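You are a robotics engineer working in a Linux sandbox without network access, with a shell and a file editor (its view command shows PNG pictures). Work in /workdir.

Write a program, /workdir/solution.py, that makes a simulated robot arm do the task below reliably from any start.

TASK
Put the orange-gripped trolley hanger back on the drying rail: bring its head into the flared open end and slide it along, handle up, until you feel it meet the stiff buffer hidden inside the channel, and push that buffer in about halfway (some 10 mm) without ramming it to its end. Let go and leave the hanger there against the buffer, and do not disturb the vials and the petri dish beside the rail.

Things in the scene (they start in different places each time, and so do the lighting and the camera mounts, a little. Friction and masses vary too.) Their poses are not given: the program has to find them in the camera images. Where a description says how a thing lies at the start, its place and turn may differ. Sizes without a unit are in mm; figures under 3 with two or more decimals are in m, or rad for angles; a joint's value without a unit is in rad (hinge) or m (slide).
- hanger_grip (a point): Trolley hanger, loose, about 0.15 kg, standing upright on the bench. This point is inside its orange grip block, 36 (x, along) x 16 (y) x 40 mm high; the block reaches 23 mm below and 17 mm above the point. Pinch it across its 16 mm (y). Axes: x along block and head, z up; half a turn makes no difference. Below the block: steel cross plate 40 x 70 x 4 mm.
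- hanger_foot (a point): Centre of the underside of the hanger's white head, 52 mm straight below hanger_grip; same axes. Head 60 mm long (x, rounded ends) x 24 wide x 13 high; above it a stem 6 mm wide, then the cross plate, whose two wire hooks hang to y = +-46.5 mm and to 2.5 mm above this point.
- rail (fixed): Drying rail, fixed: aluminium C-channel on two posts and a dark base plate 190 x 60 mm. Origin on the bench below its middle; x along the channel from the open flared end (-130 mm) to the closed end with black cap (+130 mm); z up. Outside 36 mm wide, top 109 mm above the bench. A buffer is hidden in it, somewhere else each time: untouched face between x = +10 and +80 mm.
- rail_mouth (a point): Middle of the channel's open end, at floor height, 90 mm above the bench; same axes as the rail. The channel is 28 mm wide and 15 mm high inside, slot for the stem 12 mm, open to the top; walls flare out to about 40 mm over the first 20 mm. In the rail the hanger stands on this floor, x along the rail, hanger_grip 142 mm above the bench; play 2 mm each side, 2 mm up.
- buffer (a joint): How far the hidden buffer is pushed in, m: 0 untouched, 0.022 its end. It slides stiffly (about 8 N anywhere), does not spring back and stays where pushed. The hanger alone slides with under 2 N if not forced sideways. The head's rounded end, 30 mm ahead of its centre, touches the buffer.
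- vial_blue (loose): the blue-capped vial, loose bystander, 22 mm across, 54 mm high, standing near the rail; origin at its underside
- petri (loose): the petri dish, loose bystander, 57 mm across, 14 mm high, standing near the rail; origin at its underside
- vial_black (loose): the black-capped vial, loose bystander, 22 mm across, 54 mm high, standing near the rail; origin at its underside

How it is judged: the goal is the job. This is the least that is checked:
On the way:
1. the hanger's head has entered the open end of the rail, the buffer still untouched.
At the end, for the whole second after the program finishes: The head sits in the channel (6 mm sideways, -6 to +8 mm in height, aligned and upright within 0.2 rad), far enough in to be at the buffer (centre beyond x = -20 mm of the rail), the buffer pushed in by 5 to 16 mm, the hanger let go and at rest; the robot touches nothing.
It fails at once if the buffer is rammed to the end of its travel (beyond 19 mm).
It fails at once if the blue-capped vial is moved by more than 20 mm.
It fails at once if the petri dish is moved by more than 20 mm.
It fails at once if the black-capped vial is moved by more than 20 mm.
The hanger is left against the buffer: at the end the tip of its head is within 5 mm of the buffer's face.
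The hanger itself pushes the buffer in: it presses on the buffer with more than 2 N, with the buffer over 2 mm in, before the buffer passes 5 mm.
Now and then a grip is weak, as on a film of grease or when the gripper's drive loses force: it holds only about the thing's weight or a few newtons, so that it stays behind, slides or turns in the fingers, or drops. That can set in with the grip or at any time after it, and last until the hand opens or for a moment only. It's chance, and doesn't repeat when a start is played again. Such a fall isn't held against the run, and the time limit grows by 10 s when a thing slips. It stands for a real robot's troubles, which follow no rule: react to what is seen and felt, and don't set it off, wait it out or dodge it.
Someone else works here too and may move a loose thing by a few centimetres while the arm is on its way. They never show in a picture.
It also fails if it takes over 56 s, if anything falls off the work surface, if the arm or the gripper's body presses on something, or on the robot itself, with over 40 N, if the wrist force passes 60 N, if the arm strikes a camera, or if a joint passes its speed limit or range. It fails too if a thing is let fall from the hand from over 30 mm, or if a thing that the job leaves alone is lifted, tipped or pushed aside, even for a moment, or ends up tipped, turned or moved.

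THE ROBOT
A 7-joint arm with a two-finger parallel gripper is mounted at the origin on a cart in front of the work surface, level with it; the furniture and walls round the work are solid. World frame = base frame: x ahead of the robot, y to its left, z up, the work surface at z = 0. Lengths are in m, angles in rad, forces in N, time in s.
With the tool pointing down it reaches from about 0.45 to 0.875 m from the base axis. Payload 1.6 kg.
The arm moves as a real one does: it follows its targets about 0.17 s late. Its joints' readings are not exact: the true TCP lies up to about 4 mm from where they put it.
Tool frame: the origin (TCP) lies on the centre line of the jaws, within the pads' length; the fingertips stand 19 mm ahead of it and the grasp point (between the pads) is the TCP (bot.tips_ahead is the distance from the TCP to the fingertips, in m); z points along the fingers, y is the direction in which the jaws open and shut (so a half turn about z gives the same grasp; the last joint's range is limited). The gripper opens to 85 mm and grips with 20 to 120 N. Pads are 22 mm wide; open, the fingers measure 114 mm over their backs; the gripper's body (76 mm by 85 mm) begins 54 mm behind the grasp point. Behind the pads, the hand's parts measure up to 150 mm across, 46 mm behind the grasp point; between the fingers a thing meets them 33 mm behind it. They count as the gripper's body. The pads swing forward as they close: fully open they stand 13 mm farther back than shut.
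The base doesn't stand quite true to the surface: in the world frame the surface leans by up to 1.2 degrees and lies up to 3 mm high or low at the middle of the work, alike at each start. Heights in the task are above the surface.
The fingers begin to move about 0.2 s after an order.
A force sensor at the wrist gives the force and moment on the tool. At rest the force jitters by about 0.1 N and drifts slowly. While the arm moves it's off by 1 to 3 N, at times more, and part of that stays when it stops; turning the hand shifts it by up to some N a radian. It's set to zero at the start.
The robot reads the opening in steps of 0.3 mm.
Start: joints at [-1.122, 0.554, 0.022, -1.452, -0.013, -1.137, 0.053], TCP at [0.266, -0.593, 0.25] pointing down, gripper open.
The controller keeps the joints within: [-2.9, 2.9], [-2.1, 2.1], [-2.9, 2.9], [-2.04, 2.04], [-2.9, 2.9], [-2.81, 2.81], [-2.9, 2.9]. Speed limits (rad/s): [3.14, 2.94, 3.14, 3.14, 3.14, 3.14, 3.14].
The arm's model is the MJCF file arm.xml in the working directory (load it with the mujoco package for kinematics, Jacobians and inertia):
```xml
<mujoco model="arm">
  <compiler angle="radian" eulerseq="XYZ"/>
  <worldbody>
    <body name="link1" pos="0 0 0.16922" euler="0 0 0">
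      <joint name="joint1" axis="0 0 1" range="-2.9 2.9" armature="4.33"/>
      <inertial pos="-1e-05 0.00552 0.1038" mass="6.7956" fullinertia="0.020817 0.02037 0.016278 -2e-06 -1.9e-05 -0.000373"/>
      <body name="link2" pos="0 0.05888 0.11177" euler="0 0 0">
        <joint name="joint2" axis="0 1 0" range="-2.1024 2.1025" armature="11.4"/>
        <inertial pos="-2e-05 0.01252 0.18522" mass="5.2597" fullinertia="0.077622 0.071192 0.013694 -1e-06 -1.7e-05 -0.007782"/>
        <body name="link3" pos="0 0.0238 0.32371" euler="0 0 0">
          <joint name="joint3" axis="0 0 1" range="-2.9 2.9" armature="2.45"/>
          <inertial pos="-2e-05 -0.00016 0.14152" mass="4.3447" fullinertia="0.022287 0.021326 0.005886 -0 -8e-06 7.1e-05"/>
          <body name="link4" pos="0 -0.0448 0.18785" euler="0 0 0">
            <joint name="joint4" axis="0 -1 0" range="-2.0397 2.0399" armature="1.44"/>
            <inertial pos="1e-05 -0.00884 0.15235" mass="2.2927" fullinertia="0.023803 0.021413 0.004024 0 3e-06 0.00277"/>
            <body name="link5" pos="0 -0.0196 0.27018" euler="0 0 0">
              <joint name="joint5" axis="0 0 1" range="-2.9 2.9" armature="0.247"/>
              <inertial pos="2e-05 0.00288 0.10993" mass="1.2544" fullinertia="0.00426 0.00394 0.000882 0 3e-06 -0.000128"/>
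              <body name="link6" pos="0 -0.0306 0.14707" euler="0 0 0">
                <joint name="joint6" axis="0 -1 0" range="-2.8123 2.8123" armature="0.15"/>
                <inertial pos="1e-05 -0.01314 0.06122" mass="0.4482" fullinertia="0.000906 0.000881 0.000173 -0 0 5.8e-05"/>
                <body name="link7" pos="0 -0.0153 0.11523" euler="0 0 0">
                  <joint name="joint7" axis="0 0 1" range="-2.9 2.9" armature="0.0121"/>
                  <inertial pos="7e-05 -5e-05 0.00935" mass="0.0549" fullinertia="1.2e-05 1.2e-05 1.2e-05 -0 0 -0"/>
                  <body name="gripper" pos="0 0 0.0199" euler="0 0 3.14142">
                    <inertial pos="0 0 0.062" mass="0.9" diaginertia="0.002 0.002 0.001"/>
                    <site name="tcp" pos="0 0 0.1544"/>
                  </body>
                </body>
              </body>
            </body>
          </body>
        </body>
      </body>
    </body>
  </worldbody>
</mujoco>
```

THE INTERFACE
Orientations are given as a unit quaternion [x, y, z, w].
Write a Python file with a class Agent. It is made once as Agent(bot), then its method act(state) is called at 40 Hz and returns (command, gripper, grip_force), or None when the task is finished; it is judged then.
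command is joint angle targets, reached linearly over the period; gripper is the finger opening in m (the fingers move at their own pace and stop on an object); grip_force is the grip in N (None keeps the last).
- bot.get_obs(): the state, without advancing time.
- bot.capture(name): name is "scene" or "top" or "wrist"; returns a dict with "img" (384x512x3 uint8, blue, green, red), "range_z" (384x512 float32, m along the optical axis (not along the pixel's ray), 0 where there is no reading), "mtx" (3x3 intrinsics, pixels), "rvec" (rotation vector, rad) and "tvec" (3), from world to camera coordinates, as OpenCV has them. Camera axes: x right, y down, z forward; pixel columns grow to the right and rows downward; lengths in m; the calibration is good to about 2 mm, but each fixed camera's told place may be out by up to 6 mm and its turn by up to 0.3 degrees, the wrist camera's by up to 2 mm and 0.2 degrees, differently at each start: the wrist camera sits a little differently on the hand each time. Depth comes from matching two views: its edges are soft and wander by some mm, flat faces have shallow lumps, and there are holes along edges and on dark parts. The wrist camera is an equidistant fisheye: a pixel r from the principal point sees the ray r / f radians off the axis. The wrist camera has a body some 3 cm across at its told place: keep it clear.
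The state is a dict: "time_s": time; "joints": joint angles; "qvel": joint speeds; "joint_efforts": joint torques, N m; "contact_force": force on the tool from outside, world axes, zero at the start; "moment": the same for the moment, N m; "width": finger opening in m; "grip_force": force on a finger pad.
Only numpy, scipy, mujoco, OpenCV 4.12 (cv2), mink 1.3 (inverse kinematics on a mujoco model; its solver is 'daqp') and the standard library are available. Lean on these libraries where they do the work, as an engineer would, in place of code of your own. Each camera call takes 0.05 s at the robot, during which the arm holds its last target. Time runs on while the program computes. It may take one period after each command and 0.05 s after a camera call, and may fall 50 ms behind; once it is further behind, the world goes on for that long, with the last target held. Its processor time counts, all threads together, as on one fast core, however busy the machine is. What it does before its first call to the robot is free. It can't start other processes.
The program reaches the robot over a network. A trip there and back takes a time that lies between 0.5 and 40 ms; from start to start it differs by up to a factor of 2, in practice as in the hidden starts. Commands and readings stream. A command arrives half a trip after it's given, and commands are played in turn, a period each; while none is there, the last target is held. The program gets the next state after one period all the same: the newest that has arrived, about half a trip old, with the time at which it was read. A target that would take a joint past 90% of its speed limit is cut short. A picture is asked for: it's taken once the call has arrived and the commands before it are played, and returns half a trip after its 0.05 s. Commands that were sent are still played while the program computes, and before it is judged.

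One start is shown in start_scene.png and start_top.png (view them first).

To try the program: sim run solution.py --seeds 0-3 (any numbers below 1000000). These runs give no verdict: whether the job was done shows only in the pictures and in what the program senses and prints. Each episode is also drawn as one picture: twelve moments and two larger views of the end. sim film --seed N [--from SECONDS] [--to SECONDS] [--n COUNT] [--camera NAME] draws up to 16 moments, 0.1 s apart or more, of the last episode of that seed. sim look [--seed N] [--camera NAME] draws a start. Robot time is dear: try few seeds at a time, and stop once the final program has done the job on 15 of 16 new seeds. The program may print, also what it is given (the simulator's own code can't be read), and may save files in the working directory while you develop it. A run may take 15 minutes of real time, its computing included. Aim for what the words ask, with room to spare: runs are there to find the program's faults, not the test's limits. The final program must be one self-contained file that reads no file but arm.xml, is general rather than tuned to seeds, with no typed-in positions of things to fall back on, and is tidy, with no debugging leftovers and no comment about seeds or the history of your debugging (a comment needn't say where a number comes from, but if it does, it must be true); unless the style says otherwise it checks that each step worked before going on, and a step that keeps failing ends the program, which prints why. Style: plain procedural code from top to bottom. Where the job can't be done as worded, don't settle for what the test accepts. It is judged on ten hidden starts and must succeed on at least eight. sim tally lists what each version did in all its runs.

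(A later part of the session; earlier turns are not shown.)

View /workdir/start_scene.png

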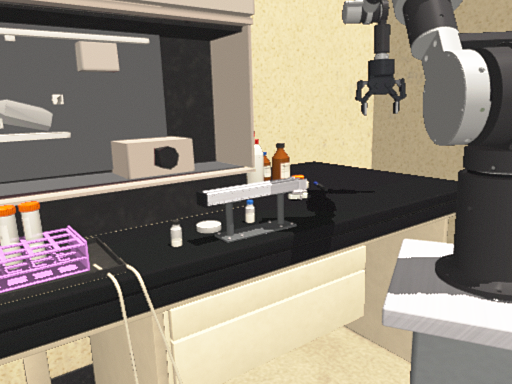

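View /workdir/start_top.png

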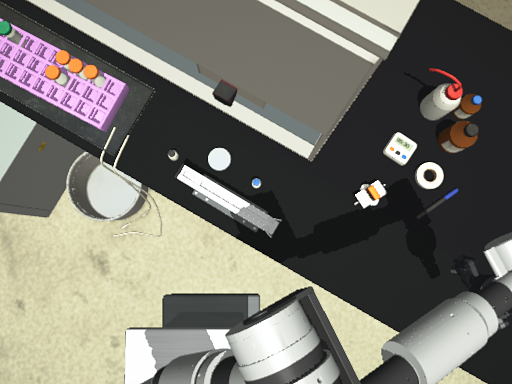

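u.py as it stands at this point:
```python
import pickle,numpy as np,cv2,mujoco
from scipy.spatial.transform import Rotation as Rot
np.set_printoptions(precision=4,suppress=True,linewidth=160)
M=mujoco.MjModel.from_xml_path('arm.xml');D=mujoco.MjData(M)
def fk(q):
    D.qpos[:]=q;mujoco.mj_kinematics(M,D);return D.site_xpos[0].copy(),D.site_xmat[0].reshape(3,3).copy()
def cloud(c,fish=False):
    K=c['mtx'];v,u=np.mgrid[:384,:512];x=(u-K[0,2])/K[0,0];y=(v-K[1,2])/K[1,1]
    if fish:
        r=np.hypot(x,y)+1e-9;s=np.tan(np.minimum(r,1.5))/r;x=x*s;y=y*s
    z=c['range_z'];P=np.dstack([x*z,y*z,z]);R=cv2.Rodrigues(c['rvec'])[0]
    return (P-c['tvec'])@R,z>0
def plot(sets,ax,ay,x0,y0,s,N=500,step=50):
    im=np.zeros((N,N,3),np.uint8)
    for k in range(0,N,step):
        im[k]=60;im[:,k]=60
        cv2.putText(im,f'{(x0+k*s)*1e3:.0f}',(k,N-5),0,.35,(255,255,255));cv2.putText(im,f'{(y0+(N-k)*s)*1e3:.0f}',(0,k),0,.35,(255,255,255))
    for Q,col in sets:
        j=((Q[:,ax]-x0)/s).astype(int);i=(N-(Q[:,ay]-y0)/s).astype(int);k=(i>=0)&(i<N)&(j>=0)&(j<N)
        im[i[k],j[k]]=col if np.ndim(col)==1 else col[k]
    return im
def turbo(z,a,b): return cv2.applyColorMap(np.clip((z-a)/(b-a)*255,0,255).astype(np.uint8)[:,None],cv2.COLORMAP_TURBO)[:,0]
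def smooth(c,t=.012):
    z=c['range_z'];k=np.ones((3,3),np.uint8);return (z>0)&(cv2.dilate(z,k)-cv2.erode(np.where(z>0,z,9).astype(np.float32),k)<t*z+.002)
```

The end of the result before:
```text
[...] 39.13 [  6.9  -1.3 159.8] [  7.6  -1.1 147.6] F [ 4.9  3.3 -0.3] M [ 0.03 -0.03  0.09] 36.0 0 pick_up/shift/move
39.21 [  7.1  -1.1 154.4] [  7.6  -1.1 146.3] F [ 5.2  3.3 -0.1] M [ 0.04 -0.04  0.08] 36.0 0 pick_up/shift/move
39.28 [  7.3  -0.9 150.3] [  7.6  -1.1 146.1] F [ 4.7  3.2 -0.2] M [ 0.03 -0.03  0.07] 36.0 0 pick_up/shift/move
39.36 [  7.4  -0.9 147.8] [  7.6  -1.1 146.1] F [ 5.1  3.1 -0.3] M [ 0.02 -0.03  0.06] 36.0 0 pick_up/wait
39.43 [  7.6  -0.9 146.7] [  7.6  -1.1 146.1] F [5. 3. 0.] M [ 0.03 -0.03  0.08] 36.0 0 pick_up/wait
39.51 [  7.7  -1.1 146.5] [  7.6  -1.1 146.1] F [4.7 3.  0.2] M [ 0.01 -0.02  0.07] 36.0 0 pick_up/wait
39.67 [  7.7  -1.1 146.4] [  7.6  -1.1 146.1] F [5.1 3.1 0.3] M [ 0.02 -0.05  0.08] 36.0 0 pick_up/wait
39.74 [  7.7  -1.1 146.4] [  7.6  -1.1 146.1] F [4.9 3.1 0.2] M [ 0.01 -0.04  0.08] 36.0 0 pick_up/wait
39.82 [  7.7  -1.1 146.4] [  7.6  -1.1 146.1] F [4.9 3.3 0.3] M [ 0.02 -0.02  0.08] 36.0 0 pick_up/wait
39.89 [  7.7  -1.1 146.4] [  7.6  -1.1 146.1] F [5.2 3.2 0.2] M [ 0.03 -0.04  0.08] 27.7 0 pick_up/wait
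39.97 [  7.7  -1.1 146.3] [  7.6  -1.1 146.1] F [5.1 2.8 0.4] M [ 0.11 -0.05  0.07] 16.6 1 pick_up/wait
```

```bash
cd /workdir; cat > vw.py <<'E'
from u import *
import sys,solution as S
from types import SimpleNamespace as N
inv=np.linalg.inv
log,caps,w=pickle.load(open(f'd/r{sys.argv[1]}.pk','rb'))
coh=inv(S.hand_frame(log[0][0]['joints']))@inv(S.frame(caps[0][3]['tvec'],caps[0][3]['rvec']))
def view(k,stride=1):
    n,st,wh,c=caps[k];return S.wrist_view(N(bot=N(capture=lambda n:c,tips_ahead=.019),rays={},state=st,camera_on_hand=coh),stride)
def six(T): return np.r_[T[:3,3]*1e3,np.degrees(Rot.from_matrix(T[:3,:3]).as_rotvec())].round(1)
if __name__=='__main__':
  rail=w['rail'];ims=[]
  for k,(n,st,wh,c) in enumerate(caps):
    if n!='wrist' or k==0: continue
    v=view(k);x=[l[3] for l in log if l[0]['time_s']>=st['time_s']][0]
    r,a=S.fit_boxes(v.points[v.flat],S.RAIL_BOXES,rail,[1,2,4,5],.006)
    h=S.fit_hanger(v,v.hand@x[1]) if x and x[1] is not None else None
    print(k,round(st['time_s'],1),wh[1:3],'rail',six(inv(rail)@r),len(a),'' if h is None else ('held',six(S.DOWN@inv(v.hand)@h),six(inv(rail)@h)))
    if str(k) in sys.argv[2:]:
        Q=S.apply(inv(rail),v.points[v.flat]);Q=Q[(Q[:,2]>.07)&(abs(Q[:,1])<.06)];col=turbo(Q[:,2],.08,.165);x0=S.apply(inv(rail),v.hand[:3,3])[0]-.04 if k>3 else -.15
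        ims.append(np.hstack([cv2.resize(c['img'],(666,500)),plot([(Q,col)],0,1,round(x0,2),-.05 if k>3 else -.15,.0002 if k>3 else .0006),plot([(Q,col)],1,2,-.05,.07,.0002)]))
  if ims:cv2.imwrite('m.png',np.vstack(ims))
E
python vw.py 14571 3 11 12 14 | head -24
```

View /workdir/m.png

```text
3 3.2 ['wrist_view', 'survey_rail'] rail [ 0.  -0.3  0.1  0.   0.1  1. ] 8982 
4 5.6 ['wrist_view', 'measure_hanger'] rail [ 0.  0. -0. -0.  0. -0.] 0 
5 6.5 ['wrist_view', 'pick_up'] rail [ 0.  0. -0. -0.  0. -0.] 0 
6 7.7 ['wrist_view', 'pick_up'] rail [ 0.  0. -0. -0.  0. -0.] 0 
7 8.5 ['wrist_view', 'pick_up'] rail [ 0.  0. -0. -0.  0. -0.] 0 ('held', array([ 0.6, -0.3, -4.4, -0. , -0.2,  1.3]), array([-487.1,   78.5,   53.4,    0. ,    0.3,  -36.3]))
8 9.2 ['wrist_view', 'look_at_grip'] rail [ 0.  0. -0. -0.  0. -0.] 0 ('held', array([ 0.6, -0.3, -4.5,  0. ,  0.1,  1.9]), array([-486.7,   78.6,   64.5,    0.1,    0.5,  -35.7]))
9 10.3 ['wrist_view', 'look_at_grip'] rail [ 0.  0. -0. -0.  0. -0.] 0 ('held', array([ 0.6, -0.7, -4.5,  0.2, -0.1,  3.7]), array([-486.2,   77. ,  142. ,    0.3,    0.2,  -34. ]))
10 12.4 ['wrist_view', 'look_at_grip'] rail [ 0.  -0.7 -0.1  0.   0.1 -0.3] 5766 ('held', array([ 0.6, -0.5, -4.5,  0. , -0.2,  3.2]), array([-178.7,    1.1,  143.1,    0.2,   -0.1,    0.7]))
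11 13.2 ['wrist_view', 'look_at_grip'] rail [ 0.  -0.8 -0.1 -0.   0.1 -0.2] 6641 ('held', array([ 0.5, -0.4, -4.6,  0. , -0.3,  1.2]), array([-170.1,   -0.9,  142.9,    0.1,   -0.4,   -0.5]))
12 14.3 ['wrist_view', 'look_at_grip'] rail [ 0.   0.2 -0.3 -0.   0.3  0.2] 8730 ('held', array([ 0.5, -0. , -4.5,  0.1,  0.2,  2.1]), array([-144.9,   -0.5,  143.1,    0.1,    0.4,    0.1]))
13 16.5 ['wrist_view', 'look_at_grip'] rail [ 0.  -1.9 -0.2  0.   0.3  0.1] 9210 ('held', array([ 0.7, -0.9, -4.5,  0.1, -0.1,  3.5]), array([-84.8,  -1.1, 142.9,   0.2,  -0.3,   2.4]))
14 16.5 ['wrist_view', 'look_at_grip'] rail [ 0.   0.2 -0.2  0.   0.3  0.5] 9262 ('held', array([ 0.6,  0.1, -4.5, -0.1, -0.2,  4. ]), array([-84.8,  -0.2, 142.9,  -0. ,  -0.4,   3. ]))
15 18.2 ['wrist_view', 'look_at_grip'] rail [ 0.   0.6 -0.   0.   0.2 -1.1] 9363 ('held', array([ 0.6, -0.3, -4.5,  0. ,  0.2,  2. ]), array([-28.2,  -0.6, 142.9,   0.1,   0. ,   0.9]))
16 18.8 ['wrist_view', 'look_at_grip'] rail [ 0.   0.9 -0.1  0.   0.3 -1.4] 9305 ('held', array([ 0.6, -0.5, -4.4, -0. ,  0.3,  2.2]), array([-21.9,  -1. , 143. ,   0. ,   0.1,   1.1]))
17 19.4 ['wrist_view', 'look_at_grip'] rail [ 0.  -1.4 -0.1  0.   0.2  0.7] 9482 ('held', array([ 0.5, -0.9, -4.5,  0.1,  0. ,  1.7]), array([-12.7,  -1.5, 142.9,   0.1,  -0.2,   0.6]))
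18 19.9 ['wrist_view', 'look_at_grip'] rail [ 0.   0.7 -0.1  0.   0.2  0.8] 9301 ('held', array([ 0.5, -0.4, -4.4, -0. ,  0.2,  1.6]), array([ -3.9,  -1. , 143. ,   0. ,   0. ,   0.5]))
19 20.5 ['wrist_view', 'look_at_grip'] rail [ 0.   0.2 -0.1  0.   0.2 -0.4] 9128 ('held', array([ 0.5, -0.5, -4.5,  0.1,  0.5,  2.7]), array([  0.2,  -1.1, 143. ,   0.3,   0.5,   1.8]))
20 20.5 ['wrist_view', 'look_at_grip'] rail [ 0.  -1.1 -0.1  0.   0.1  0.6] 8940 ('held', array([ 0.4,  0.5, -4.5,  0.2,  0.2, -0.2]), array([  0. ,  -0.1, 142.9,   0.3,   0.1,  -1.1]))
21 21.8 ['wrist_view', 'look_at_grip'] rail [ 0.   0.8 -0.1 -0.   0.2 -1.2] 8466 ('held', array([ 0.3, -0.7, -4.5,  0.1,  0.5,  2. ]), array([  7.7,  -0.8, 143.1,   0.2,   0.3,   0.8]))
22 22.2 ['wrist_view', 'look_at_grip'] rail [ 0.   2.  -0.2  0.   0.1 -1.2] 8428 ('held', array([ 0.4, -0.1, -4.6,  0. ,  0.2,  1.6]), array([  7.8,  -0.2, 143. ,   0.1,   0. ,   0.3]))
23 24.7 ['wrist_view', 'measure_hanger'] rail [ 0.   1.2  0.2 -0.   0.2 -1.3] 5683 
24 25.5 ['wrist_view', 'pick_up'] rail [0.  0.1 0.  0.  0.3 0.4] 6714 
25 26.7 ['wrist_view', 'pick_up'] rail [ 0.   0.5  0.  -0.   0.2 -0.5] 9139 
26 27.6 ['wrist_view', 'pick_up'] rail [ 0.   0.3 -0.   0.   0.2 -0.2] 8576 ('held', array([ 0.3, -0.3, -4.5,  0.1,  0. ,  0.7]), array([  7.9,  -1.3, 142. ,   0. ,   0.5,  -0.6]))
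```

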